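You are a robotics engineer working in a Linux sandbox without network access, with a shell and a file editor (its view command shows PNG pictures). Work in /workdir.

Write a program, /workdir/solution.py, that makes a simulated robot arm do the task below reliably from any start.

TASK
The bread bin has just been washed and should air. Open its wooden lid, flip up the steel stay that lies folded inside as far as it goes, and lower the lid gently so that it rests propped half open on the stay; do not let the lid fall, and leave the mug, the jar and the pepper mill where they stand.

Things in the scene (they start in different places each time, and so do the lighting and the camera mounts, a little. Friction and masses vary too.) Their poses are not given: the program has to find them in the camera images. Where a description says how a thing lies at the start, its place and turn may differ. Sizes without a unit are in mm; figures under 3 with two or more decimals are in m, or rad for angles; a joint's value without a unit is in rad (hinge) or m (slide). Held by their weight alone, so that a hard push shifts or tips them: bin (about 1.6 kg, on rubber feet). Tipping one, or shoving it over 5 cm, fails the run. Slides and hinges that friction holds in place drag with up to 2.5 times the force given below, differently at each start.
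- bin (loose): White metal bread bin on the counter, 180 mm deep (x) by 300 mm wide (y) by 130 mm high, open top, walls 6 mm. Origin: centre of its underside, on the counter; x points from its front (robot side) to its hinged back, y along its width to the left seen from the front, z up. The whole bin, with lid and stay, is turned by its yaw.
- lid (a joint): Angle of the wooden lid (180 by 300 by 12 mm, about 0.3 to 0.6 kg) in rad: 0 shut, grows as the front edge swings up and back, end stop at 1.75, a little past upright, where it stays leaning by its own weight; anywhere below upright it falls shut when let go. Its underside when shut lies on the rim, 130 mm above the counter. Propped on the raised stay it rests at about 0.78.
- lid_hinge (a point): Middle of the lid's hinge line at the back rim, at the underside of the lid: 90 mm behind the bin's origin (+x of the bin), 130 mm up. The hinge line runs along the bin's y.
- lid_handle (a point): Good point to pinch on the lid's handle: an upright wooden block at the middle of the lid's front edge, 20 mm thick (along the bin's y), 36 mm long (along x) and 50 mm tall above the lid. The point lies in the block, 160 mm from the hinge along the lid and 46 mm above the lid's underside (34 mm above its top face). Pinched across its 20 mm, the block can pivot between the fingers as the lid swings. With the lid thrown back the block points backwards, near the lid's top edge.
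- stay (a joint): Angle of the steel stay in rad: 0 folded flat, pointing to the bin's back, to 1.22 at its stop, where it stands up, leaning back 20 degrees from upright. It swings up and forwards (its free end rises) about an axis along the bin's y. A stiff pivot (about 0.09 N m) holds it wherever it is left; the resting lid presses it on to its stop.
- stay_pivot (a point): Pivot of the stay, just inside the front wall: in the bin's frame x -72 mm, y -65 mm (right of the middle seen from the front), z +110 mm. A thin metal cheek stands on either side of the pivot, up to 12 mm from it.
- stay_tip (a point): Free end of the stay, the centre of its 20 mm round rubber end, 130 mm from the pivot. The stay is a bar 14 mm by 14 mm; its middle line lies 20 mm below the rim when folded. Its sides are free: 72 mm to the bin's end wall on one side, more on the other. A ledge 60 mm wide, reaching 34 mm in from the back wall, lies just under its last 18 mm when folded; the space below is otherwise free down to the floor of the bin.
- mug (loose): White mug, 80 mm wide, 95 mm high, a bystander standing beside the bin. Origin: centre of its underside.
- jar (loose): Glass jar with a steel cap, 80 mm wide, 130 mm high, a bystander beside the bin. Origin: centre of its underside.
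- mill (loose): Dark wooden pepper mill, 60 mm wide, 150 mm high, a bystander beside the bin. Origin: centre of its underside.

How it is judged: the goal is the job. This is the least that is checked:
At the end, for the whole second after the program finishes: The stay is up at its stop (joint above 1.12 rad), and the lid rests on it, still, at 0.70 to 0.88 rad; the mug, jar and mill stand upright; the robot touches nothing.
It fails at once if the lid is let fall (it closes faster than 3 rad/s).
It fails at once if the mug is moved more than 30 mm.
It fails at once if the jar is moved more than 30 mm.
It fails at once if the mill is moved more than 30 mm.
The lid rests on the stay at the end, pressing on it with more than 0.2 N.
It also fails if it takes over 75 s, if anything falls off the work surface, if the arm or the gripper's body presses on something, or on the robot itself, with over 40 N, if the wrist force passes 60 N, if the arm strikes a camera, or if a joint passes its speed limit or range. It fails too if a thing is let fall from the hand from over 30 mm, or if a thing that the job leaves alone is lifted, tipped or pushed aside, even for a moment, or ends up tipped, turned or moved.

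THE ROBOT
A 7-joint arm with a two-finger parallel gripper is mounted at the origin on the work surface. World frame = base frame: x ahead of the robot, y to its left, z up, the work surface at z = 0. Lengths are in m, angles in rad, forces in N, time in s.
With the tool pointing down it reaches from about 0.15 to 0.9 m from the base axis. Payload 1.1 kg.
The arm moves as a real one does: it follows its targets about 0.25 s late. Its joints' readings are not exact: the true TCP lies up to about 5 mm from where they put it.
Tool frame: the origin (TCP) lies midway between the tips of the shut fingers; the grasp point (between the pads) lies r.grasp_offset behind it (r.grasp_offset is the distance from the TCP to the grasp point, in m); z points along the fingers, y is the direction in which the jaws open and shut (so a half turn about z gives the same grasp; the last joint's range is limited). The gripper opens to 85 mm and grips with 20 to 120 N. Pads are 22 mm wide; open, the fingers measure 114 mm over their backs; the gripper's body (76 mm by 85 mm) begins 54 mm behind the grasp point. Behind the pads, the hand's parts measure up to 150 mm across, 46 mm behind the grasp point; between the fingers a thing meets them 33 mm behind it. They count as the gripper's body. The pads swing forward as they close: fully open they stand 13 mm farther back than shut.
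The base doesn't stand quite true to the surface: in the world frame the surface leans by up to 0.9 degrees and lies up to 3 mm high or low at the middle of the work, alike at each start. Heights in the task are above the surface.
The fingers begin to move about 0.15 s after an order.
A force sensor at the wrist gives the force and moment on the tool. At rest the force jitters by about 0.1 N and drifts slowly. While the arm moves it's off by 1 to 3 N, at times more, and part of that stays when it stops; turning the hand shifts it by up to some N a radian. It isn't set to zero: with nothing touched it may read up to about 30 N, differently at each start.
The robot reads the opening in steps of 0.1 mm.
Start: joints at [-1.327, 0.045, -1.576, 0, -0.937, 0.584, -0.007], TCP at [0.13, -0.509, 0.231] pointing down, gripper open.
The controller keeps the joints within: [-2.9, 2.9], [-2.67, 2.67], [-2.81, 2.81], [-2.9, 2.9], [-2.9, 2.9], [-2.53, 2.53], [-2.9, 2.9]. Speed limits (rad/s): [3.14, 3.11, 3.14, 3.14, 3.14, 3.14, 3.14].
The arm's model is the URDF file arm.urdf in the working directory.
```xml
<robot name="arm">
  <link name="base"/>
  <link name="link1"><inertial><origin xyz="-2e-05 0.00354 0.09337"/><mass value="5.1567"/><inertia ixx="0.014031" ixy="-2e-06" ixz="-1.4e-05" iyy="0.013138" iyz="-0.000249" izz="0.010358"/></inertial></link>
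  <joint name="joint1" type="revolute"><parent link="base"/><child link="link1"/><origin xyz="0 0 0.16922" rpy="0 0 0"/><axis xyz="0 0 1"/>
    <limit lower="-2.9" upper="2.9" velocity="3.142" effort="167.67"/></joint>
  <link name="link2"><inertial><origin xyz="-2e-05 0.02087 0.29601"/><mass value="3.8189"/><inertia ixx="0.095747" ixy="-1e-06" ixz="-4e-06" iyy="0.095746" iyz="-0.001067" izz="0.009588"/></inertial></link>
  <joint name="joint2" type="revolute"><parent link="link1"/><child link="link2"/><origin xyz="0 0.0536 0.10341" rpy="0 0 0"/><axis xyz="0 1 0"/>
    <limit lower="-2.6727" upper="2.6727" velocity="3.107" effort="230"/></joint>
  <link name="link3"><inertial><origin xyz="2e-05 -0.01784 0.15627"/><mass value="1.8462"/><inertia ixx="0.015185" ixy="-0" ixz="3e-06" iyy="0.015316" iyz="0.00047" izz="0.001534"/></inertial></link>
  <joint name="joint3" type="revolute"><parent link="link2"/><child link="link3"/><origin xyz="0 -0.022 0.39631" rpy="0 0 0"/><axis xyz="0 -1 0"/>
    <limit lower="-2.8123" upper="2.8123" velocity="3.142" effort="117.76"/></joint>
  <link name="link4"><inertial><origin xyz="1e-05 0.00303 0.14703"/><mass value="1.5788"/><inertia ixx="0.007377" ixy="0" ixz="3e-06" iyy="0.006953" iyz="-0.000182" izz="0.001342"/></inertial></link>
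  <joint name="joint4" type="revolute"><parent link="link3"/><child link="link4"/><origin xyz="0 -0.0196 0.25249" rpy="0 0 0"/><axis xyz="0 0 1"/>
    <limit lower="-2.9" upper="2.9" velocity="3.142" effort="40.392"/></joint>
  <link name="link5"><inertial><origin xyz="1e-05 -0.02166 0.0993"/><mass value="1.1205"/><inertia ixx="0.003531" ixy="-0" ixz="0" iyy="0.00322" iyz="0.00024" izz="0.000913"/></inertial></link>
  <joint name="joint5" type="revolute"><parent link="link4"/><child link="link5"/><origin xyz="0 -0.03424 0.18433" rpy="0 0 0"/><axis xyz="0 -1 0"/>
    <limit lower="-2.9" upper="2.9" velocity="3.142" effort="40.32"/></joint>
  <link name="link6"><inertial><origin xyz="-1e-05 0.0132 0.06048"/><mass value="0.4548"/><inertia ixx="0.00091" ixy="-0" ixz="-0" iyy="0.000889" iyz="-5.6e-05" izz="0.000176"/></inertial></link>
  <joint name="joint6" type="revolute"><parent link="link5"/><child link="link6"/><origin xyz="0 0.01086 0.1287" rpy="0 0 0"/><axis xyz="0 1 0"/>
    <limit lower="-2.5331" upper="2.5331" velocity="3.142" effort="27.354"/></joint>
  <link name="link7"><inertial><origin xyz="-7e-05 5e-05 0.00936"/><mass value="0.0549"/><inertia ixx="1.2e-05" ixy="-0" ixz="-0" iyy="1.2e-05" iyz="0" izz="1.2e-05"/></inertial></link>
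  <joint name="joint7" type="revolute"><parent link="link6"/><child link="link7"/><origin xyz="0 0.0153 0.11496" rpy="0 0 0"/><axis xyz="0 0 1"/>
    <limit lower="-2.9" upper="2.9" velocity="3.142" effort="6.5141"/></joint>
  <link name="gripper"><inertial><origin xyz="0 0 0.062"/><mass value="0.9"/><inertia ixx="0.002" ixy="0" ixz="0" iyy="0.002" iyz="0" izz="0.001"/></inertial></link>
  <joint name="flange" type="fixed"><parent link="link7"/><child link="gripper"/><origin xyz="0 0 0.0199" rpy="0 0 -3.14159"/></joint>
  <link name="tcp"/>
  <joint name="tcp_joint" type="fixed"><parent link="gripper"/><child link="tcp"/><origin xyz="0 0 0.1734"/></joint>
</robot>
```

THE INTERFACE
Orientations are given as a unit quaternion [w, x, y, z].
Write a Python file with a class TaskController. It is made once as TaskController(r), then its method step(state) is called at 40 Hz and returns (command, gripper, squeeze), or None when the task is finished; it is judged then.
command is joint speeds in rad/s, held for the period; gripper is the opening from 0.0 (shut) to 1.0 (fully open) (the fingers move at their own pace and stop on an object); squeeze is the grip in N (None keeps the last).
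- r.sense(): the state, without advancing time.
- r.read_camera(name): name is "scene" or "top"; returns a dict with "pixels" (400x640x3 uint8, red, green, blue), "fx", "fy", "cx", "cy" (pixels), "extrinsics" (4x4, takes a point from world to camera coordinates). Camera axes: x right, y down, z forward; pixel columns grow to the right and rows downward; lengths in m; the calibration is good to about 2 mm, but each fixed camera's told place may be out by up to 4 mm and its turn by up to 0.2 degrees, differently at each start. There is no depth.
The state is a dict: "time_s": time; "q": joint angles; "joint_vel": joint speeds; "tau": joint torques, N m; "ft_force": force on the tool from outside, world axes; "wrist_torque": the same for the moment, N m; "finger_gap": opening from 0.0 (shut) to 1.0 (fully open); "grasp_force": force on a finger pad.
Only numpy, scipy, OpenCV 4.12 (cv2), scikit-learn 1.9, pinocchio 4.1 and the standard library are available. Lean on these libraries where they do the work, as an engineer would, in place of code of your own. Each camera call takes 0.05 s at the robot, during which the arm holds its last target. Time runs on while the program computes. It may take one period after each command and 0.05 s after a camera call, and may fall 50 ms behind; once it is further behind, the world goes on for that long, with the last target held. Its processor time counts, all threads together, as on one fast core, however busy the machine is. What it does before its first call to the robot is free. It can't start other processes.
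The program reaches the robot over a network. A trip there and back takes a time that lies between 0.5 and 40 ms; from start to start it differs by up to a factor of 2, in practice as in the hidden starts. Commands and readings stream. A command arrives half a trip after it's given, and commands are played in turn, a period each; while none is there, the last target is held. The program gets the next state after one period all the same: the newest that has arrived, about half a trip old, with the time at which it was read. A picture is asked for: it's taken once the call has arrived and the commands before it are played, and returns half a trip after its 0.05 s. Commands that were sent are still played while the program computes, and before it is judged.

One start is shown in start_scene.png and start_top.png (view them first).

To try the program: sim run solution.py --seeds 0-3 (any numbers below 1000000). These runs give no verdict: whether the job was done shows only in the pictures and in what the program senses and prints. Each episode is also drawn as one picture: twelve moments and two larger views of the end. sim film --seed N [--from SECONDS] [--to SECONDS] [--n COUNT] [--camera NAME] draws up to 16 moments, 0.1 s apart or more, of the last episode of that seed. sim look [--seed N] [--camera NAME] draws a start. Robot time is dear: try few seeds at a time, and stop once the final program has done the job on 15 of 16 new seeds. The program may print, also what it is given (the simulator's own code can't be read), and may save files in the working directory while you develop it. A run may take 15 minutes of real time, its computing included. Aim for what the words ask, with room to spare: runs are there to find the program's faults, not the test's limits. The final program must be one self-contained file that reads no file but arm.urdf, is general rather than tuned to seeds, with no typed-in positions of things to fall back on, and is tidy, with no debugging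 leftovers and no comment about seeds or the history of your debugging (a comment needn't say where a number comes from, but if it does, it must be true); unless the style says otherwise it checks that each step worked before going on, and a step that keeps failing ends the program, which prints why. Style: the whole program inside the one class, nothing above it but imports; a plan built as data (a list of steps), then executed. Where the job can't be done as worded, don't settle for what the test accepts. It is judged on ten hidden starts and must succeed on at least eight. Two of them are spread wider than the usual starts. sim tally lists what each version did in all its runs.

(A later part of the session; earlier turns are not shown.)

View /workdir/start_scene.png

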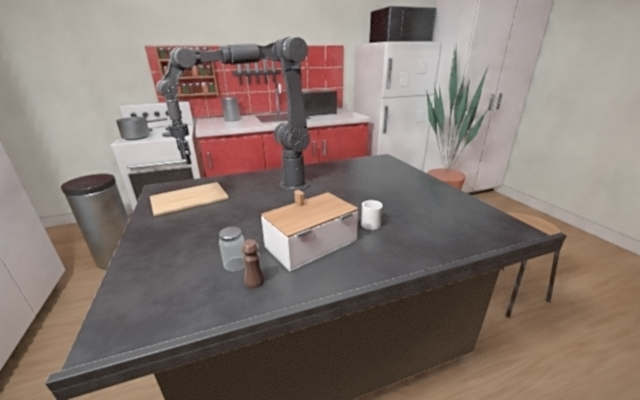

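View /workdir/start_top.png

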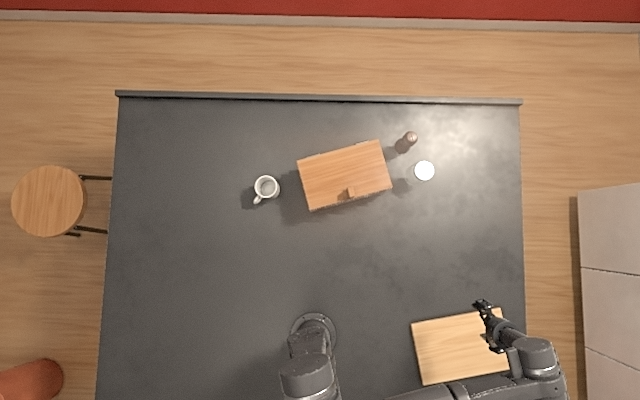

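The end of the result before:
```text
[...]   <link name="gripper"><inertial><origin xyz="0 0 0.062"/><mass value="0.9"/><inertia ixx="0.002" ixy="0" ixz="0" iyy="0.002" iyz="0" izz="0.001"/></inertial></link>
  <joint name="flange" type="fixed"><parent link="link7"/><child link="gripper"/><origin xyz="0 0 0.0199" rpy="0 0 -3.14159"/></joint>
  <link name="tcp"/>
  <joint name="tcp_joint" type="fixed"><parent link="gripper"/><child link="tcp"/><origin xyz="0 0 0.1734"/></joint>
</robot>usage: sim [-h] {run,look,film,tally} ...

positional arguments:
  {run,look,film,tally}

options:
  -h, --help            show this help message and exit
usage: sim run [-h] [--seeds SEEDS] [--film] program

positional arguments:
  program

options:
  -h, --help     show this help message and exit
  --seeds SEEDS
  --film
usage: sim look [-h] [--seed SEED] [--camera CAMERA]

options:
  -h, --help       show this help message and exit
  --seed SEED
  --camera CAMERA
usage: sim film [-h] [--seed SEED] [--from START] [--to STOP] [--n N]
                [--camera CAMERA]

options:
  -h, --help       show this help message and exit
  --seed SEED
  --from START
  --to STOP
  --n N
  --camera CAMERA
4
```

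```bash
cd /workdir; for s in 0 1 2 3 4 5; do sim look --seed $s --camera top; sim look --seed $s --camera scene; done; ls pics; sim tally
```

```text
picture: /workdir/pics/look_1.png
picture: /workdir/pics/look_2.png
picture: /workdir/pics/look_3.png
picture: /workdir/pics/look_4.png
picture: /workdir/pics/look_5.png
picture: /workdir/pics/look_6.png
picture: /workdir/pics/look_7.png
picture: /workdir/pics/look_8.png
picture: /workdir/pics/look_9.png
picture: /workdir/pics/look_10.png
picture: /workdir/pics/look_11.png
picture: /workdir/pics/look_12.png
look_1.png
look_10.png
look_11.png
look_12.png
look_2.png
look_3.png
look_4.png
look_5.png
look_6.png
look_7.png
look_8.png
look_9.png
no runs yet
```

```bash
cd /workdir; python3 -c "
import cv2,numpy as np
im=[cv2.imread(f'pics/look_{i}.png') for i in range(1,13)]
print(im[0].shape)
cv2.imwrite('m.png',np.vstack([np.hstack([im[0+6*k],im[2+6*k],im[4+6*k]]) if j==0 else np.hstack([im[1+6*k],im[3+6*k],im[5+6*k]]) for k in range(2) for j in range(2)]))"
```

View /workdir/m.png

```text
(400, 640, 3)
```

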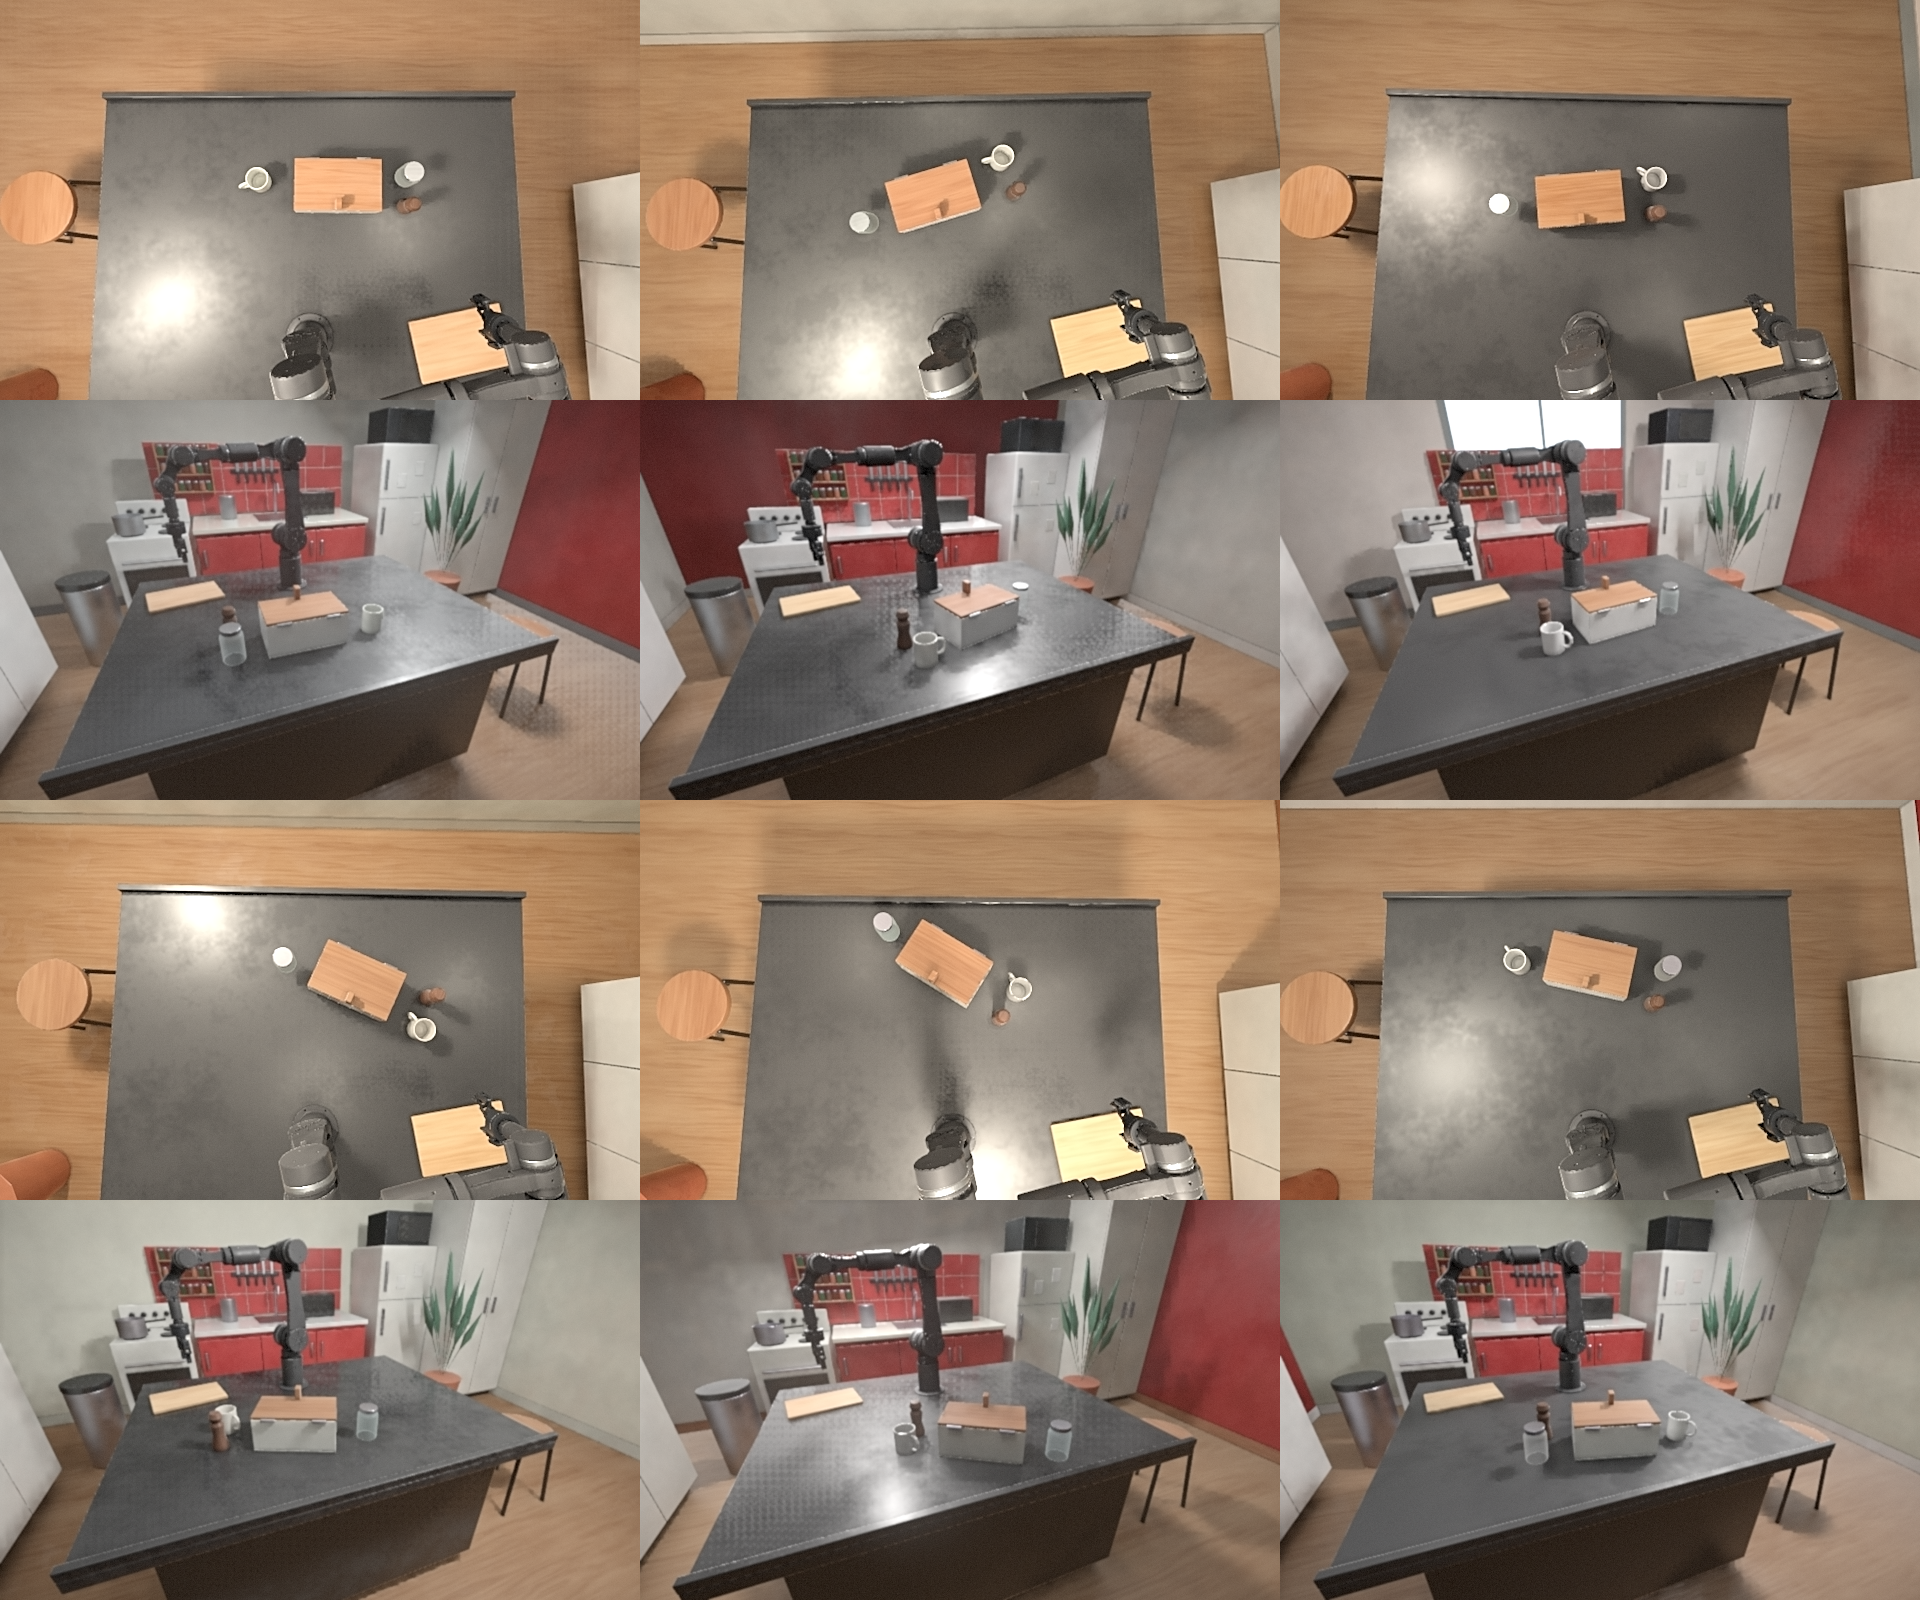

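```bash
cd /workdir; mkdir -p data; cat > grab.py <<'E'
import pickle,os,numpy as np
class TaskController:
    def __init__(s,r): s.r=r
    def step(s,st):
        d={n:s.r.read_camera(n) for n in('top','scene')}
        d['state']=st
        k=len([f for f in os.listdir('/workdir/data') if f.startswith('g')])
        pickle.dump(d,open(f'/workdir/data/g{int(d["top"]["pixels"].sum())}.pkl','wb'))
        print(s.r.grasp_offset,st,[a for a in dir(s.r) if a[0]!='_'])
        for n in('top','scene'): print({k:v for k,v in d[n].items() if k not in('pixels','extrinsics')},np.linalg.inv(d[n]['extrinsics']).round(3))
        return None
E
time sim run grab.py --seeds 0-5 | cut -c1-900| head -70; ls data
```

```text
seed 0: ran (1.42 s)
  peaks (forces smoothed over 0.04 s; joint_speed as a share of its limit): {'wrist_N': 0.02, 'joint_speed': 0.0}
  printed:
    0.0187 {'time_s': 0.0, 'q': array([-1.32752381e+00,  4.51997274e-02, -1.57650819e+00,  7.65707728e-05,
           -9.36930934e-01,  5.84352840e-01, -7.46791951e-03]), 'joint_vel': array([-1.09724055e-03, -3.56503859e-04, -1.25533421e-03,  5.30485974e-05,
            1.13775935e-03,  1.50432790e-03,  1.74901306e-04]), 'tau': array([ 2.72450825e-01, -2.32052330e+01,  2.13547167e+01, -6.30206207e-01,
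            1.49054952e+00,  2.03398943e-02,  1.93951012e-02]), 'ft_force': array([  4.52212393,   8.82070616, -14.78292308]), 'wrist_torque': array([ 0.29793736, -0.01317442,  0.08119805]), 'grasp_force': 0.0, 'finger_gap': 0.9995901639344263} ['IKError', 'grasp_offset', 'read_camera', 'sense']
    {'fx': 347.8238315971508, 'fy': 347.8238315971508, 'cx': 316.1488401721148, 'cy': 194.9058099696415} [[-0.006 -0.996  0.093  0.402]
     [-1.     0.005 -0.011 -0.012]
     [ 0.01  -0.093 -0.996  1.323]
     [ 0.     0.     0.     1.   ]]
    {'fx': 294.4290245962457, 'fy': 294.4290245962457, 'cx': 320.41916124442986, 'cy': 204.66642452235592} [[ 0.35   0.408 -0.843  1.496]
     [ 0.937 -0.159  0.312 -0.376]
     [-0.007 -0.899 -0.438  0.631]
     [ 0.     0.     0.     1.   ]]
seed 1: ran (1.42 s)
  peaks (forces smoothed over 0.04 s; joint_speed as a share of its limit): {'wrist_N': 0.02, 'joint_speed': 0.0}
  printed:
    0.0187 {'time_s': 0.0, 'q': array([-1.32750324e+00,  4.52185768e-02, -1.57653687e+00,  5.60977181e-05,
           -9.36925124e-01,  5.84407243e-01, -7.50857336e-03]), 'joint_vel': array([-9.55782520e-04,  2.74889934e-06,  5.90260585e-04,  8.89907389e-04,
            1.25918788e-03,  7.70050268e-04,  4.52043378e-04]), 'tau': array([ 2.75279206e-01, -2.31841872e+01,  2.13648342e+01, -6.05153489e-01,
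            1.50929689e+00,  2.84229712e-02,  1.90655799e-02]), 'ft_force': array([ 1.34923951, -8.31693017, -3.80949151]), 'wrist_torque': array([ 0.02406914, -0.01713594,  0.02817233]), 'grasp_force': 0.0, 'finger_gap': 0.9995901639344263} ['IKError', 'grasp_offset', 'read_camera', 'sense']
    {'fx': 347.8238315971508, 'fy': 347.8238315971508, 'cx': 316.1488401721148, 'cy': 194.9058099696415} [[-0.02  -0.995  0.102  0.388]
     [-1.     0.019 -0.009 -0.002]
     [ 0.007 -0.102 -0.995  1.346]
     [ 0.     0.     0.     1.   ]]
    {'fx': 294.4290245962457, 'fy': 294.4290245962457, 'cx': 320.41916124442986, 'cy': 204.66642452235592} [[ 0.372  0.381 -0.846  1.498]
     [ 0.928 -0.156  0.338 -0.398]
     [-0.003 -0.911 -0.412  0.594]
     [ 0.     0.     0.     1.   ]]
seed 2: ran (1.42 s)
  peaks (forces smoothed over 0.04 s; joint_speed as a share of its limit): {'wrist_N': 0.02, 'joint_speed': 0.0}
  printed:
    0.0187 {'time_s': 0.0, 'q': array([-1.32747556e+00,  4.52192808e-02, -1.57652364e+00,  7.46527636e-05,
           -9.36947502e-01,  5.84423744e-01, -7.49486612e-03]), 'joint_vel': array([ 0.00047314,  0.00038871,  0.00012553, -0.00065218,  0.00113977,
            0.00027646,  0.00015302]), 'tau': array([ 2.72071150e-01, -2.32035049e+01,  2.13333795e+01, -6.30435768e-01,
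            1.49631525e+00,  2.17682454e-02, -3.36930187e-03]), 'ft_force': array([ -0.33695257,  -3.24499588, -12.66179305]), 'wrist_torque': array([ 0.06014082, -0.18897128,  0.04541463]), 'grasp_force': 0.0, 'finger_gap': 0.9995901639344263} ['IKError', 'grasp_offset', 'read_camera', 'sense']
    {'fx': 347.8238315971508, 'fy': 347.8238315971508, 'cx': 316.1488401721148, 'cy': 194.9058099696415} [[ 0.015 -0.995  0.097  0.397]
     [-0.999 -0.018 -0.032  0.016]
     [ 0.034 -0.096 -0.995  1.349]
     [ 0.     0.     0.     1.   ]]
    {'fx': 294.4290245962457, 'fy': 294.4290245962457, 'cx': 320.41916124442986, 'cy': 204.66642452235592} [[ 0.343  0.397 -0.852  1.516]
     [ 0.939 -0.177  0.295 -0.372]
     [-0.034 -0.901 -0.433  0.618]
     [ 0.     0.     0.     1.   ]]
seed 3: ran (1.41 s)
  peaks (forces smoothed over 0.04 s; joint_speed as a share of its limit): {'wrist_N': 0.02, 'joint_speed': 0.0}
  printed:
    0.0187 {'time_s': 0.0, 'q': array([-1.32749550e+00,  4.52155800e-02, -1.57654419e+00,  7.23153714e-05,
           -9.36897442e-01,  5.84396406e-01, -7.48838049e-03]), 'joint_vel': array([-3.18091700e-05,  5.79631271e-04, -6.45088510e-04, -4.26953237e-04,
            6.71106227e-04, -5.52818816e-04,  2.68678483e-05]), 'tau': array([  0.29343816, -23.1945176 ,  21.34436732,  -0.64965594,
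             1.4957681 ,   0.03398378,   0.02345794]), 'ft_force': array([ 4.13541926, -0.06930938,  0.28329771]), 'wrist_torque': array([-0.00573969, -0.05665037,  0.02847032]), 'grasp_force': 0.0, 'finger_gap': 0.9995901639344263} ['IKError', 'grasp_offset', 'read_camera', 'sense']
    {'fx': 347.8238315971508, 'fy': 347.8238315971508, 'cx': 316.1488401721148, 'cy': 194.9058099696415} [[ 2.30e-02 -9.97e-01  6.90e-02  4.11e-01]
     [-1.00e+00 -2.30e-02  2.00e-03 -1.00e-03]
     [-1.00e-03 -6.90e-02 -9.98e-01  1.35e+00]
     [ 0.00e+00  0.00e+00  0.00e+00  1.00e+00]]
    {'fx': 294.4290245962457, 'fy': 294.4290245962457, 'cx': 320.41916124442986, 'cy': 204.66642452235592} [[ 0.35   0.402 -0.846  1.515]
     [ 0.937 -0.167  0.308 -0.388]
     [-0.017 -0.901 -0.434  0.62 ]
     [ 0.     0.     0.     1.   ]]
seed 4: ran (1.42 s)
  peaks (forces smoothed over 0.04 s; joint_speed as a share of its limit): {'wrist_N': 0.02, 'joint_speed': 0.0}
  printed:
    0.0187 {'time_s': 0.0, 'q': array([-1.32749839e+00,  4.52194428e-02, -1.57652945e+00,  8.88074411e-05,
           -9.36920834e-01,  5.84395004e-01, -7.53301388e-03]), 'joint_vel': array([-4.09574317e-04, -3.85446891e-04, -8.98290765e-04,  2.81192665e-04,
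            1.04211661e-03, -1.58004908e-04,  2.43597026e-05]), 'tau': array([ 2.79623815e-01, -2.32205374e+01,  2.13366765e+01, -6.26576206e-01,
            1.48619408e+00,  4.94746651e-02, -8.46765388e-03]), 'ft_force': array([-10.23238253,  -0.8078925 ,  -3.12268879]), 'wrist_torque': array([-0.03761994,  0.27584187,  0.09351915]), 'grasp_force': 0.0, 'finger_gap': 0.9995901639344263} ['IKError', 'grasp_offset', 'read_camera', 'sense']
    {'fx': 347.8238315971508, 'fy': 347.8238315971508, 'cx': 316.1488401721148, 'cy': 194.9058099696415} [[ 0.013 -0.994  0.105  0.388]
     [-1.    -0.013  0.007 -0.014]
     [-0.005 -0.105 -0.994  1.35 ]
g101881039.pkl
g103563249.pkl
g107159815.pkl
g109086471.pkl
g90893994.pkl
g95287466.pkl

real	0m4.420s
user	0m0.034s
sys	0m0.006s
```

```bash
cd /workdir; cat > v.py <<'E'
import pickle,glob,cv2,numpy as np
rows=[]
for f in sorted(glob.glob('data/g*.pkl')):
    d=pickle.load(open(f,'rb'));r=[]
    for n,(y,x) in(('top',(105,230)),('scene',(150,230))):
        p=d[n]['pixels'][y:y+135,x:x+190].astype(np.float32)
        a=(p[...,0]-p[...,2])/(p[...,0]+10)
        b=p[...,0]-1.1*p[...,2]
        r+=[p[...,::-1],cv2.applyColorMap(np.clip(a*400,0,255).astype(np.uint8),cv2.COLORMAP_JET)]
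    rows.append(np.hstack(r))
cv2.imwrite('m.png',cv2.resize(np.vstack(rows).astype(np.uint8),None,fx=2,fy=2,interpolation=cv2.INTER_NEAREST))
E
python3 v.py
```

View /workdir/m.png

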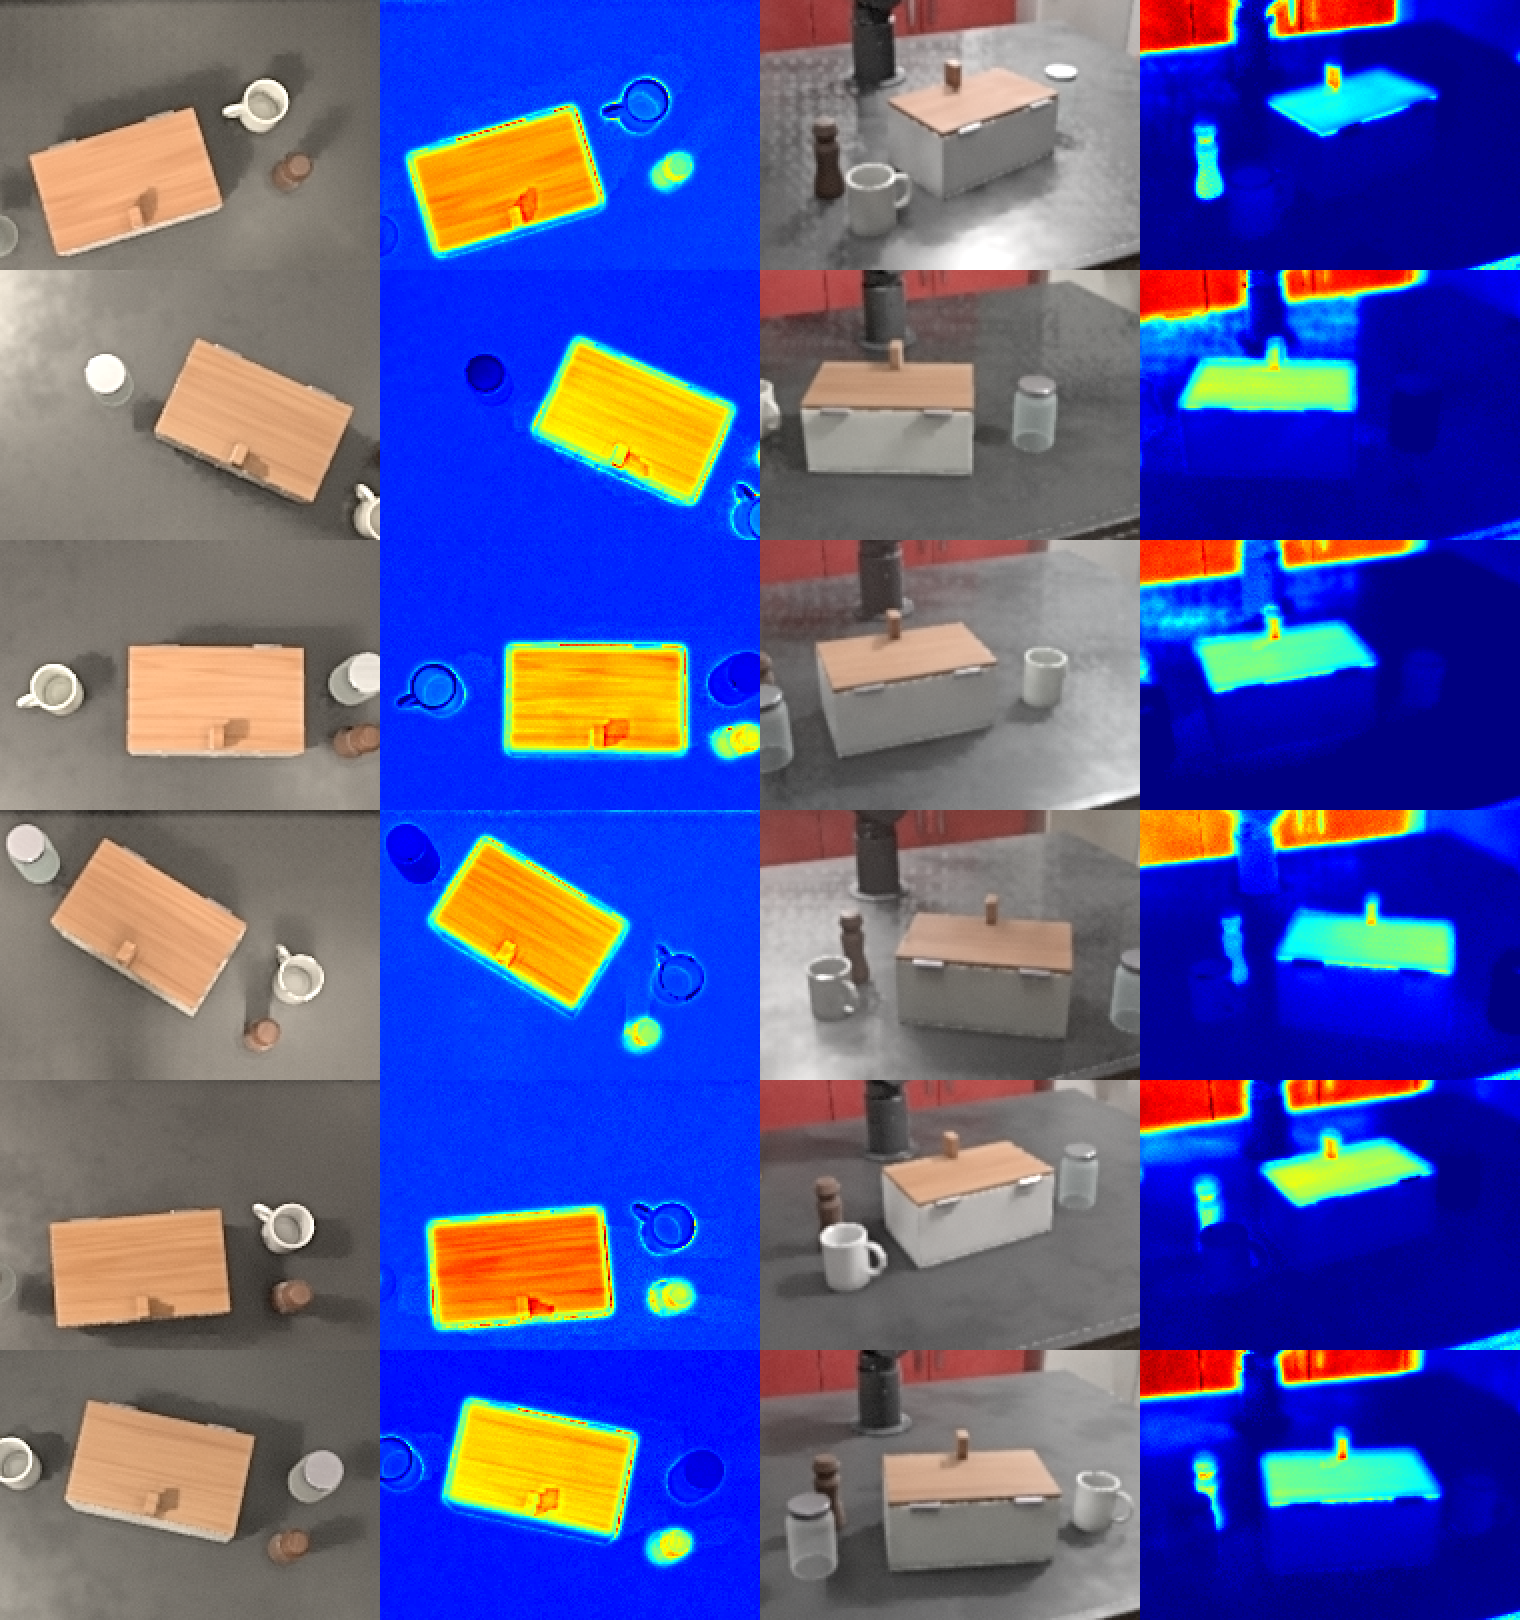

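```bash
cd /workdir; cat > solution.py <<'E'
from collections import deque, namedtuple

import cv2
import numpy as np
import pinocchio as pin
from scipy.ndimage import map_coordinates
from scipy.optimize import minimize


class TaskController:
    """Props the bread bin's lid open on its stay.

    The cameras find the bin; touching the lid and its handle then takes out the
    cameras' and the arm's offsets. Lid and stay are pinched along their hinge
    axes, so that they can pivot between the pads, and are led along their arcs.

    Points and forces are in the bin's frame unless named world. The hand's pose
    is its grasp point and its tilt, the angle by which the fingers lean from
    straight down towards the bin's back. Steps are generators of commands.
    """

    class Failed(Exception):
        """A step did not have the effect it should have had."""

    Step = namedtuple("Step", "name action args")
    # arm: from the pivot to the pinched point at angle 0; sign: sense of turning about y.
    Part = namedtuple("Part", "name pivot arm sign width tilt_per_rad")

    DT = 0.025
    X, Y, Z = np.eye(3)

    LID = Part("lid", np.array([0.090, 0.0, 0.130]), np.array([-0.160, 0.0, 0.046]), 1, 0.020, 0.0)
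    STAY = Part("stay", np.array([-0.072, -0.065, 0.110]), np.array([0.092, 0.0, 0.0]), -1, 0.014, 0.5)
    LID_DEPTH, LID_WIDTH, LID_THICKNESS = 0.180, 0.300, 0.012
    HANDLE_LENGTH = 0.036
    LID_OPEN, LID_PROPPED, STAY_UP = 1.75, 0.78, 1.22

    MAX_GAP, PAD_WIDTH, GRIP = 0.085, 0.022, 20.0
    CLEARANCE = 0.014  # between each pad and a part that is about to be pinched
    MAX_JOINT_SPEED = 2.0

    def __init__(self, r):
        self.r = r
        self.model = pin.buildModelFromUrdf("arm.urdf")
        tcp = self.model.frames[self.model.getFrameId("tcp")]
        placement = tcp.placement * pin.SE3(np.eye(3), -r.grasp_offset * self.Z)
        self.frame = self.model.addFrame(pin.Frame("grasp", tcp.parentJoint, placement, pin.OP_FRAME))
        self.data = self.model.createData()

        self.state = None
        self.forces = deque(maxlen=3)
        self.q = None  # joint targets
        self.gap = self.MAX_GAP  # finger target
        self.origin, self.yaw = np.zeros(3), 0.0  # the bin's pose
        self.angle = {"lid": 0.0, "stay": 0.0}

        step, lid, stay = self.Step, self.LID, self.STAY
        self.plan = [
            step("find the bin", self.find_bin, ()),
            step("feel for the lid and its handle", self.feel_lid, ()),
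            step("pinch the handle", self.pinch, (lid,)),
            step("open the lid", self.swing, (lid, self.LID_OPEN - 0.02)),
            step("let go of the open lid", self.release, (lid,)),
            step("see that the lid is open", self.check_lid, (self.LID_OPEN,)),
            step("reach for the stay", self.reach, (stay,)),
            step("pinch the stay", self.pinch, (stay,)),
            step("raise the stay to its stop", self.swing_to_stop, (stay, self.STAY_UP)),
            step("let go of the stay", self.release, (stay,)),
            step("reach for the handle", self.reach, (lid,)),
            step("pinch the handle again", self.pinch, (lid,)),
            step("lower the lid on to the stay", self.swing_to_stop, (lid, self.LID_PROPPED)),
            step("let go of the propped lid", self.release, (lid,)),
            step("see that the lid is propped", self.check_lid, (self.LID_PROPPED,)),
        ]
        self.commands = self.execute()

    def step(self, state):
        self.state = state
        self.forces.append(np.array(state["ft_force"]))
        if self.q is None:
            self.q = np.array(state["q"])
        return next(self.commands, None)

    def execute(self):
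        for step in self.plan:
            try:
                yield from step.action(*step.args)
            except self.Failed as why:
                print(f"Stopped: could not {step.name}: {why}")
                return

    # ---- Steps ----

    def find_bin(self):
        views = [self.look("top"), self.look("scene")]
        guess = self.search_lid(views)
        fit = minimize(lambda p: -self.lid_contrast(views[0], np.append(p[:2], 0.0), p[2], 0.0).mean(), guess,
                       method="Nelder-Mead",
                       options={"initial_simplex": guess + np.vstack([np.zeros(3), np.diag([0.005, 0.005, 0.04])]),
                                "xatol": 1e-4, "fatol": 1e-2})
        self.origin, self.yaw = np.append(fit.x[:2], 0.0), fit.x[2]
        print('bin', guess, fit.x, fit.fun)
        yield from self.check_lid(0.0)

    def check_lid(self, expected):
        yield from self.wait(0.1)
        view = self.look("scene")
        angles = np.arange(-0.1, self.LID_OPEN + 0.2, 0.02)
        scores = [self.lid_contrast(view, self.origin, self.yaw, a).mean() for a in angles]
        print('seen', angles[np.argmax(scores)], max(scores))
        self.angle["lid"] = expected

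    def feel_lid(self):
        handle = self.point_on(self.LID, 0.0)
        on_handle = handle + (self.HANDLE_LENGTH + self.PAD_WIDTH) / 2 * self.X
        beside = on_handle + 0.016 * self.X
        on_lid = np.append(beside[:2], self.LID.pivot[2] + self.LID_THICKNESS + self.r.grasp_offset)
        self.gap = 0.0
        yield from self.move(on_lid + 0.09 * self.Z, speed=0.25)
        yield from self.move(on_lid + 0.014 * self.Z)
        touched = yield from self.touch(-self.Z, 0.03)
        print('dz', touched - on_lid)
        self.shift_bin((touched - on_lid) * self.Z)
        yield from self.move(beside)
        touched = yield from self.touch(-self.X, 0.035)
        print('dx', touched - on_handle)
        self.shift_bin((touched - on_handle) * self.X)
        yield from self.move(beside)
        self.gap = self.LID.width + 2 * self.CLEARANCE
        yield from self.wait(0.7)
        yield from self.move(handle)

    def reach(self, part):
        angle = self.angle[part.name]
        goal, tilt = self.point_on(part, angle), part.tilt_per_rad * angle
        height = self.LID.pivot[2] + self.LID_DEPTH + self.r.grasp_offset + 0.03
        self.gap = part.width + 2 * self.CLEARANCE
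        yield from self.move(np.append(self.target()[:2], height), tilt)
        yield from self.move(np.append(goal[:2], height), tilt)
        yield from self.move(goal, tilt)

    def pinch(self, part):
        yield from self.wait(0.5)
        rest = self.force()
        while self.gap > part.width - 0.004 and abs((self.force() - rest)[1]) < 1.0:
            self.gap -= 0.015 * self.DT
            yield self.command()
        push = (self.force() - rest)[1]
        off_centre = -np.sign(push) * max(self.finger_gap() - part.width, 0.0) / 2 * self.Y
        print('dy', off_centre, push)
        self.gap = self.finger_gap()
        here = self.target()
        self.shift_bin(off_centre)
        yield from self.move(here)
        yield from self.set_gap(part.width - 0.004, 0.03)
        self.gap = 0.0
        yield from self.wait(0.5)
        print('gap', self.finger_gap(), self.state['grasp_force'], self.force() - rest)
        self.rest = rest

    def swing(self, part, goal):
        start = self.angle[part.name]
        for s in self.ramp(max(abs(goal - start) / 0.35, 1.0)):
            self.angle[part.name] = a = start + s * (goal - start)
            yield self.command(self.pose(self.point_on(part, a), part.tilt_per_rad * a))
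        yield from self.wait(0.4)

    def swing_to_stop(self, part, stop):
        way = np.sign(stop - self.angle[part.name])
        yield from self.swing(part, stop - way * 0.12)
        radius = np.linalg.norm(part.arm)
        drags = []
        for a in stop + way * np.arange(-0.12, 0.08, 0.008 / radius * self.DT):
            self.angle[part.name] = a
            point = self.point_on(part, a)
            yield self.command(self.pose(point, part.tilt_per_rad * a))
            ahead = way * part.sign * np.cross(self.Y, point - part.pivot) / radius
            drags.append(-self.force() @ ahead)
            if len(drags) > 35 and drags[-1] > np.median(drags[25:35]) + 3.0:
                break
        print('stop', a, self.measured_angle(part))
        yield from self.wait(0.4)

    def release(self, part):
        self.gap = self.finger_gap()
        yield from self.set_gap(part.width + 2 * self.CLEARANCE, 0.04)
        yield from self.wait(0.3)
        tilt = part.tilt_per_rad * self.angle[part.name]
        yield from self.move(self.target() + self.turn(self.Y, -tilt) @ (0.07 * self.Z), tilt)

    # ---- Motion ----

    def command(self, pose=None):
        """One period's command: the joint targets go to the world pose, or are held."""
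        speed = np.zeros(7)
        if pose is not None:
            speed = (self.solve(pose) - self.q) / self.DT
            speed /= max(1.0, np.abs(speed).max() / self.MAX_JOINT_SPEED)
            self.q = self.q + speed * self.DT
        return speed, float(np.clip(self.gap / self.MAX_GAP, 0.0, 1.0)), self.GRIP

    def solve(self, pose):
        """Inverse kinematics near the targets; joints 5 and 6 share the wrist's bending equally."""
        q = self.q.copy()
        for _ in range(2):
            error = pin.log6(self.hand(q).actInv(pose)).vector
            jacobian = pin.computeFrameJacobian(self.model, self.data, q, self.frame)
            jacobian = np.vstack([jacobian, [0, 0, 0, 0, 1, 1, 0]])
            q += np.linalg.solve(jacobian.T @ jacobian + 1e-5 * np.eye(7), jacobian.T @ np.append(error, 0.0))
        return q

    def ramp(self, seconds):
        """Minimum-jerk progress from 0 to 1, a value for each period."""
        t = np.linspace(0.0, 1.0, int(seconds / self.DT) + 2)[1:]
        return t ** 3 * (10 - 15 * t + 6 * t ** 2)

    def wait(self, seconds):
        for _ in range(round(seconds / self.DT)):
            yield self.command()

    def set_gap(self, gap, speed):
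        for self.gap in np.linspace(self.gap, gap, int(abs(gap - self.gap) / speed / self.DT) + 2):
            yield self.command()

    def move(self, point, tilt=0.0, speed=0.15):
        start, goal = self.hand(self.q), self.pose(point, tilt)
        shift = goal.translation - start.translation
        turn = pin.log3(goal.rotation @ start.rotation.T)
        for s in self.ramp(0.3 + max(np.linalg.norm(shift) / speed, np.linalg.norm(turn) / 0.7)):
            yield self.command(pin.SE3(pin.exp3(s * turn) @ start.rotation, start.translation + s * shift))

    def touch(self, direction, distance):
        yield from self.wait(0.5)
        start, rest = self.target(), self.force()
        for travel in np.arange(0.0, distance, 0.008 * self.DT):
            yield self.command(self.pose(start + travel * direction, 0.0))
            if (rest - self.force()) @ direction > 2.0:
                return self.measured()
        raise self.Failed("felt nothing where the cameras showed it")

    # ---- Geometry and sensing ----

    @staticmethod
    def turn(axis, angle):
        return pin.exp3(axis * angle)

    def point_on(self, part, angle):
        return part.pivot + self.turn(self.Y, part.sign * angle) @ part.arm

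    def measured_angle(self, part):
        arm = self.measured() - part.pivot
        return part.sign * np.arctan2(np.cross(part.arm, arm)[1], part.arm @ arm)

    def shift_bin(self, shift):
        self.origin = self.origin + self.turn(self.Z, self.yaw) @ shift

    def pose(self, point, tilt):
        """The hand's world pose, its jaws along the bin's y."""
        axes = self.turn(self.Z, self.yaw)
        return pin.SE3(axes @ self.turn(self.Y, -tilt) @ self.turn(self.X, np.pi), self.origin + axes @ point)

    def hand(self, q):
        pin.forwardKinematics(self.model, self.data, q)
        return pin.updateFramePlacement(self.model, self.data, self.frame).copy()

    def target(self):
        return self.turn(self.Z, -self.yaw) @ (self.hand(self.q).translation - self.origin)

    def measured(self):
        return self.turn(self.Z, -self.yaw) @ (self.hand(np.array(self.state["q"])).translation - self.origin)

    def force(self):
        return self.turn(self.Z, -self.yaw) @ np.mean(self.forces, axis=0)

    def finger_gap(self):
        return self.state["finger_gap"] * self.MAX_GAP

    # ---- Vision ----

    def look(self, name):
        """A camera's picture, with a map of how wood-coloured each pixel is."""
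        view = dict(self.r.read_camera(name))
        pixels = view["pixels"].astype(np.float32)
        counter = self.work_area(0.0)[::3, ::3]
        grey = np.array([np.nanmedian(self.sample(view, pixels[..., c], counter, np.nan)) for c in range(3)])
        red, green, blue = np.moveaxis(pixels * (grey.mean() / grey).astype(np.float32), 2, 0)
        view["wood"] = np.clip(np.minimum(red - blue, 4 * (green - blue)), 0, None)
        return view

    @staticmethod
    def work_area(height, cell=0.008):
        """A grid of world points over what the arm reaches ahead of it."""
        x, y = np.mgrid[0.0:1.0:cell, -0.7:0.7:cell]
        return np.dstack([x, y, np.full_like(x, height)])

    @staticmethod
    def sample(view, image, world_points, outside=0.0):
        extrinsics = np.asarray(view["extrinsics"])
        x, y, z = np.moveaxis(world_points @ extrinsics[:3, :3].T + extrinsics[:3, 3], -1, 0)
        return map_coordinates(image, [view["fy"] * y / z + view["cy"], view["fx"] * x / z + view["cx"]],
                               order=1, cval=outside)

    def search_lid(self, views, cell=0.008):
        """Rough x, y and yaw of the lid-sized patch of wood that all views agree lies at the lid's height."""
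        grid = self.work_area(self.LID.pivot[2] + self.LID_THICKNESS, cell)
        maps = [self.sample(view, view["wood"], grid) for view in views]
        x, y = np.mgrid[-28:29, -28:29] * cell
        candidates = []
        for yaw in np.radians(np.arange(-85, 90, 5)):
            beyond = np.maximum(np.abs(x * np.cos(yaw) + y * np.sin(yaw)) - self.LID_DEPTH / 2,
                                np.abs(y * np.cos(yaw) - x * np.sin(yaw)) - self.LID_WIDTH / 2)
            inside, around = beyond < 0, (beyond >= 0) & (beyond < 0.03)
            kernel = inside / inside.sum() - around / around.sum()
            score = np.prod([np.maximum(cv2.filter2D(m, -1, kernel), 0) for m in maps], axis=0)
            candidates.append((score.max(), *grid.reshape(-1, 3)[score.argmax(), :2], yaw))
        return np.array(max(candidates)[1:])

    def lid_contrast(self, view, origin, yaw, angle):
        """For each edge of the lid's top face, how much more wood shows just inside it than just outside."""
        along, ones = np.linspace(-0.9, 0.9, 30), np.ones(30)
        outline = np.array([[ones, along], [-ones, along], [along, ones], [along, -ones]]).transpose(0, 2, 1)
        outward = 0.007 * np.trunc(outline)
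        edges = (outline - [1, 0]) * [self.LID_DEPTH / 2, self.LID_WIDTH / 2]
        points = np.insert(np.array([edges - outward, edges + outward]), 2, self.LID_THICKNESS, axis=-1)
        points = self.LID.pivot + points @ self.turn(self.Y, angle).T
        inner, outer = self.sample(view, view["wood"], origin + points @ self.turn(self.Z, yaw).T)
        return (inner - outer).mean(axis=1)
E
cat > wrap.txt <<'E'


import pickle
Base = TaskController
class TaskController(Base):
    def __init__(s, r):
        s.log=[]; s.views=[]; s.cur=''
        super().__init__(r)
        def w(st):
            def f(*a):
                s.cur=st.name
                yield from st.action(*a)
                print('  [%.1f] %s'%(s.state['time_s'],st.name), np.round(s.origin*1000,1), round(s.yaw,3), {k:round(float(v),3) for k,v in s.angle.items()}, round(s.finger_gap()*1000,1))
            return st._replace(action=f)
        s.plan[:]=[w(x) for x in s.plan]
    def look(s,n):
        v=super().look(n); s.views.append((n,s.cur,{k:x for k,x in v.items() if k!='wood'},s.origin.copy(),s.yaw)); return v
    def step(s, st):
        c=super().step(st)
        s.log.append((s.cur,st,s.q.copy(),s.gap,s.origin.copy(),s.yaw))
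        if c is None:
            k=int(s.views[0][2]['pixels'].sum())%100000
            pickle.dump((s.log,s.views),open(f'/workdir/data/r{k}.pkl','wb')); print('log',k)
        return c
E
cat > tv.py <<'E'
import pickle,glob,time,numpy as np
from solution import TaskController as T
np.set_printoptions(precision=4,suppress=True)
class R:
    grasp_offset=.0187
    def read_camera(s,n): return d[n]
for f in sorted(glob.glob('data/g*.pkl')):
    d=pickle.load(open(f,'rb'));c=T(R());t=time.process_time();list(c.find_bin());print(time.process_time()-t)
q0=d['state']['q'];print(c.hand(q0))
for o,yaw in[((.38,0),0),((.4,.2),-.6),((.4,-.2),.6),((.65,.2),.6),((.65,-.2),.6),((.7,0),0)]:
    c.origin=np.array([*o,0.]);c.yaw=yaw;c.q=q0.copy();print(o,yaw)
    for P,a in((c.LID,0),(c.LID,1.75),(c.STAY,0),(c.STAY,1.22)):
        p=c.point_on(P,a)+(0.08*c.Z if a==1.75 else 0)
        v=max(abs(x[0]).max() for x in c.move(p,P.tilt_per_rad*a,.25));print('  ',c.q,round(v,2),np.linalg.norm(c.target()-p).round(4))
E
python3 tv.py
```

```text
bin [0.52   0.06   0.2618] [0.5155 0.071  0.272 ] -59.799312591552734
seen -0.06 10.697007
0.12933105
bin [ 0.552  -0.14   -0.4363] [ 0.5523 -0.1377 -0.4045] -49.15975570678711
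seen -0.01999999999999999 24.178629
0.11093894000000004
bin [ 0.552 -0.1    0.   ] [ 0.5511 -0.0986 -0.0085] -58.731319427490234
seen 0.060000000000000026 26.752777
0.11523882000000008
bin [ 0.64    0.036  -0.5236] [ 0.6367  0.0414 -0.545 ] -54.268218994140625
seen 0.020000000000000018 22.689833
0.11366067999999996
bin [0.504  0.036  0.0873] [0.503  0.0354 0.1083] -54.907615661621094
seen -0.01999999999999999 22.91219
0.11350754000000007
bin [ 0.616  -0.004  -0.2618] [ 0.6124  0.0005 -0.2301] -49.631065368652344
seen -0.01999999999999999 21.751629
0.10946447999999998
  R =
    0.248215    -0.968705 -0.000303809
   -0.968704    -0.248215   0.00139372
 -0.00142552 -5.16415e-05    -0.999999
  p =    0.1302 -0.508195   0.24929

(0.38, 0) 0
   [-0.0126 -0.5081 -2.1802  0.     -0.911   0.5585 -0.0126] 1.21 0.0
   [-0.0072  0.079  -1.3088 -0.     -1.0532  0.7006 -0.0072] 1.08 0.0
   [-0.1708 -0.1522 -2.069  -0.     -0.7887  0.4361 -0.1708] 0.96 0.0
   [-0.534  -1.1035 -2.5436  0.321  -0.7656  0.4131 -0.5776] 1.51 0.0
(0.4, 0.2) -0.6
   [ 0.6013 -0.1878 -1.9526  0.     -0.8647  0.5121  1.2013] 1.59 0.0
   [ 0.1911  0.0843 -1.3032 -0.     -1.0533  0.7008  0.7911] 0.83 0.0
   [ 0.3319 -0.1581 -2.074   0.     -0.7891  0.4365  0.9319] 0.97 0.0
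   [ 1.0982 -0.4178 -2.234  -0.6101 -0.8972  0.5447  1.8154] 1.52 0.0
(0.4, -0.2) 0.6
   [-0.62   -0.1878 -1.9526 -0.     -0.8647  0.5121 -1.22  ] 0.74 0.0
   [-0.2055  0.0843 -1.3032  0.     -1.0533  0.7008 -0.8055] 0.83 0.0
   [-0.4987  0.1248 -1.7954 -0.     -0.787   0.4344 -1.0987] 0.66 0.0
   [-1.084  -0.0496 -1.9203  0.6171 -0.871   0.5185 -1.8359] 1.25 0.0
(0.65, 0.2) 0.6
   [ 0.2582  0.3039 -1.4366 -0.     -0.8768  0.5242 -0.3418] 1.07 0.0
   [ 0.3455  0.7993 -0.4091  0.     -1.1425  0.7901 -0.2545] 2.0 0.0645
   [ 0.2151  0.616  -1.149  -0.     -0.8645  0.5121 -0.3849] 1.12 0.0
   [-0.0141  0.0497 -1.8435  0.4833 -0.5713  0.2188 -0.8778] 1.11 0.0
(0.65, -0.2) 0.6
   [-0.3905  0.3656 -1.3577 -0.     -0.8854  0.5329 -0.9905] 0.63 0.0
   [-0.141   0.9264 -0.1148  0.     -1.2265  0.8739 -0.741 ] 1.52 0.0
   [-0.3372  0.6761 -1.0579 -0.     -0.88    0.5275 -0.9372] 1.23 0.0
   [-0.7151  0.3654 -1.4611  0.6324 -0.7843  0.4317 -1.5114] 1.05 0.0
(0.7, 0) 0
   [-0.0062  0.344  -1.3857  0.     -0.8822  0.5297 -0.0062] 0.92 0.0
   [-0.0048  0.7194 -0.5939  0.     -1.0896  0.7374 -0.0048] 2.0 0.1119
   [-0.0955  0.6218 -1.1404 -0.     -0.8658  0.5136 -0.0955] 0.93 0.0
   [-0.1574 -0.0077 -1.905   0.1498 -0.4989  0.1466 -0.2494] 1.22 0.0
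```

```bash
cd /workdir; sed -i 's/\[0, 0, 0, 0, 1, 1, 0\]/[0, 0, -0.6, 0, 1, 0, 0]/; s/joints 5 and 6 share the wrist.s bending equally/joint 5 straightens in step with the elbow/' solution.py; python3 tv.py | tail -30; cat solution.py wrap.txt > dev.py; sim run dev.py --seeds 0
```

```text
(0.38, 0) 0
   [-0.0126 -0.3968 -2.0758  0.     -1.2364  0.2262 -0.0126] 1.21 0.0
   [-0.0072  0.0301 -1.3987 -0.     -0.8302  0.8825 -0.0072] 0.84 0.0
   [-0.1708 -0.0482 -1.9469 -0.     -1.1591  0.0838 -0.1708] 0.98 0.0
   [-0.6542 -0.7888 -2.3556  0.4013 -1.4044 -0.3018 -0.7504] 1.17 0.0
(0.4, 0.2) -0.6
   [ 0.6013 -0.1216 -1.8692  0.     -1.1125  0.2815  1.2013] 1.59 0.0
   [ 0.1911  0.0349 -1.3944 -0.     -0.8276  0.8847  0.7911] 0.75 0.0
   [ 0.3319 -0.0529 -1.9513  0.     -1.1618  0.0814  0.9319] 0.99 0.0
   [ 1.1367 -0.2894 -2.1281 -0.6059 -1.2679  0.1768  1.8592] 1.62 0.0
(0.4, -0.2) 0.6
   [-0.62   -0.1216 -1.8692 -0.     -1.1125  0.2815 -1.22  ] 0.74 0.0
   [-0.2055  0.0349 -1.3944  0.     -0.8276  0.8847 -0.8055] 0.75 0.0
   [-0.4987  0.1777 -1.7142 -0.     -1.0195  0.2303 -1.0987] 0.82 0.0
   [-1.104   0.0095 -1.8496  0.6129 -1.1007  0.3093 -1.8449] 1.27 0.0
(0.65, 0.2) 0.6
   [ 0.2582  0.3    -1.4441 -0.     -0.8574  0.5401 -0.3418] 1.07 0.0
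   [ 0.3519  0.8067 -0.5137 -0.     -0.2992  1.522  -0.2481] 1.17 0.0
   [ 0.2151  0.5877 -1.2108 -0.     -0.7175  0.6257 -0.3849] 1.09 0.0
   [-0.0487  0.1377 -1.7025  0.4777 -1.0125 -0.1601 -0.8845] 1.29 0.0
(0.65, -0.2) 0.6
   [-0.3905  0.3526 -1.3831 -0.     -0.8209  0.585  -0.9905] 0.63 0.0
   [-0.141   0.6475 -0.7201  0.     -0.4231  1.3509 -0.741 ] 0.94 0.0
   [-0.3372  0.6369 -1.1454 -0.     -0.6783  0.681  -0.9372] 0.84 0.0
   [-0.7205  0.3788 -1.437   0.6303 -0.8532  0.3744 -1.5092] 1.05 0.0
(0.7, 0) 0
   [-0.0062  0.3341 -1.4047  0.     -0.8338  0.569  -0.0062] 0.92 0.0
   [-0.0045  0.93   -0.3461  0.     -0.1987  1.6669 -0.0045] 1.29 0.0
   [-0.0955  0.5924 -1.2045 -0.     -0.7137  0.631  -0.0955] 1.23 0.0
   [-0.1719  0.0967 -1.7286  0.1494 -1.0282 -0.3094 -0.2541] 1.49 0.0
seed 0: ran (56.09 s, 0.05 s of it while the program computed)
  peaks (forces smoothed over 0.04 s; joint_speed as a share of its limit): {'wrist_N': 18.22, 'joint_speed': 0.46}
  printed:
    bin [ 0.552 -0.1    0.   ] [ 0.55105705 -0.09858396 -0.0085136 ] -58.731319427490234
    seen 0.060000000000000026 26.820482
      [0.3] find the bin [551.1 -98.6   0. ] -0.009 {'lid': 0.0, 'stay': 0.0} 85.0
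    dz [ 4.66994707e-04 -4.55583468e-05 -1.69081585e-03]
    dx [-0.00404465 -0.00026911  0.0007186 ]
      [12.2] feel for the lid and its handle [547.  -98.5  -1.7] -0.009 {'lid': 0.0, 'stay': 0.0} 48.0
    dy [0.         0.00358607 0.        ] -1.9596642289180224
    gap 0.020065573770491806 19.91122841835022 [-0.77603457 -6.23745286  0.84779255]
      [15.5] pinch the handle [547.  -95.   -1.7] -0.009 {'lid': 0.0, 'stay': 0.0} 20.1
      [20.9] open the lid [547.  -95.   -1.7] -0.009 {'lid': 1.73, 'stay': 0.0} 19.9
      [22.7] let go of the open lid [547.  -95.   -1.7] -0.009 {'lid': 1.73, 'stay': 0.0} 48.0
    seen 1.6200000000000003 20.873566
      [22.8] see that the lid is open [547.  -95.   -1.7] -0.009 {'lid': 1.75, 'stay': 0.0} 48.0
      [26.5] reach for the stay [547.  -95.   -1.7] -0.009 {'lid': 1.75, 'stay': 0.0} 42.0
    dy [0.         0.00078586 0.        ] -1.1831621362252145
    gap 0.013586065573770494 20.668892562389374 [-0.58704346 -6.51008464  1.49233497]
      [30.0] pinch the stay [547.  -94.2  -1.7] -0.009 {'lid': 1.75, 'stay': 0.0} 13.6
    stop 1.297826086956522 1.2737451081240614
      [36.3] raise the stay to its stop [547.  -94.2  -1.7] -0.009 {'lid': 1.75, 'stay': 1.298} 13.6
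      [38.1] let go of the stay [547.  -94.2  -1.7] -0.009 {'lid': 1.75, 'stay': 1.298} 42.0
      [42.2] reach for the handle [547.  -94.2  -1.7] -0.009 {'lid': 1.75, 'stay': 1.298} 48.0
    dy [-0. -0. -0.] 1.2316278808523524
    gap 0.019856557377049184 19.708629548549652 [-0.21386316  1.14805846  1.7123779 ]
      [45.8] pinch the handle again [547.  -94.2  -1.7] -0.009 {'lid': 1.75, 'stay': 1.298} 19.9
    stop 0.7197995055131466 0.7464210851516027
      [52.8] lower the lid on to the stay [547.  -94.2  -1.7] -0.009 {'lid': 0.72, 'stay': 1.298} 19.9
      [54.6] let go of the propped lid [547.  -94.2  -1.7] -0.009 {'lid': 0.72, 'stay': 1.298} 48.0
    seen 0.7800000000000001 20.723555
      [54.7] see that the lid is propped [547.  -94.2  -1.7] -0.009 {'lid': 0.78, 'stay': 1.298} 48.0
    log 59815
seed 0 drawn, picture: /workdir/pics/film_7_0.png
1 run
```

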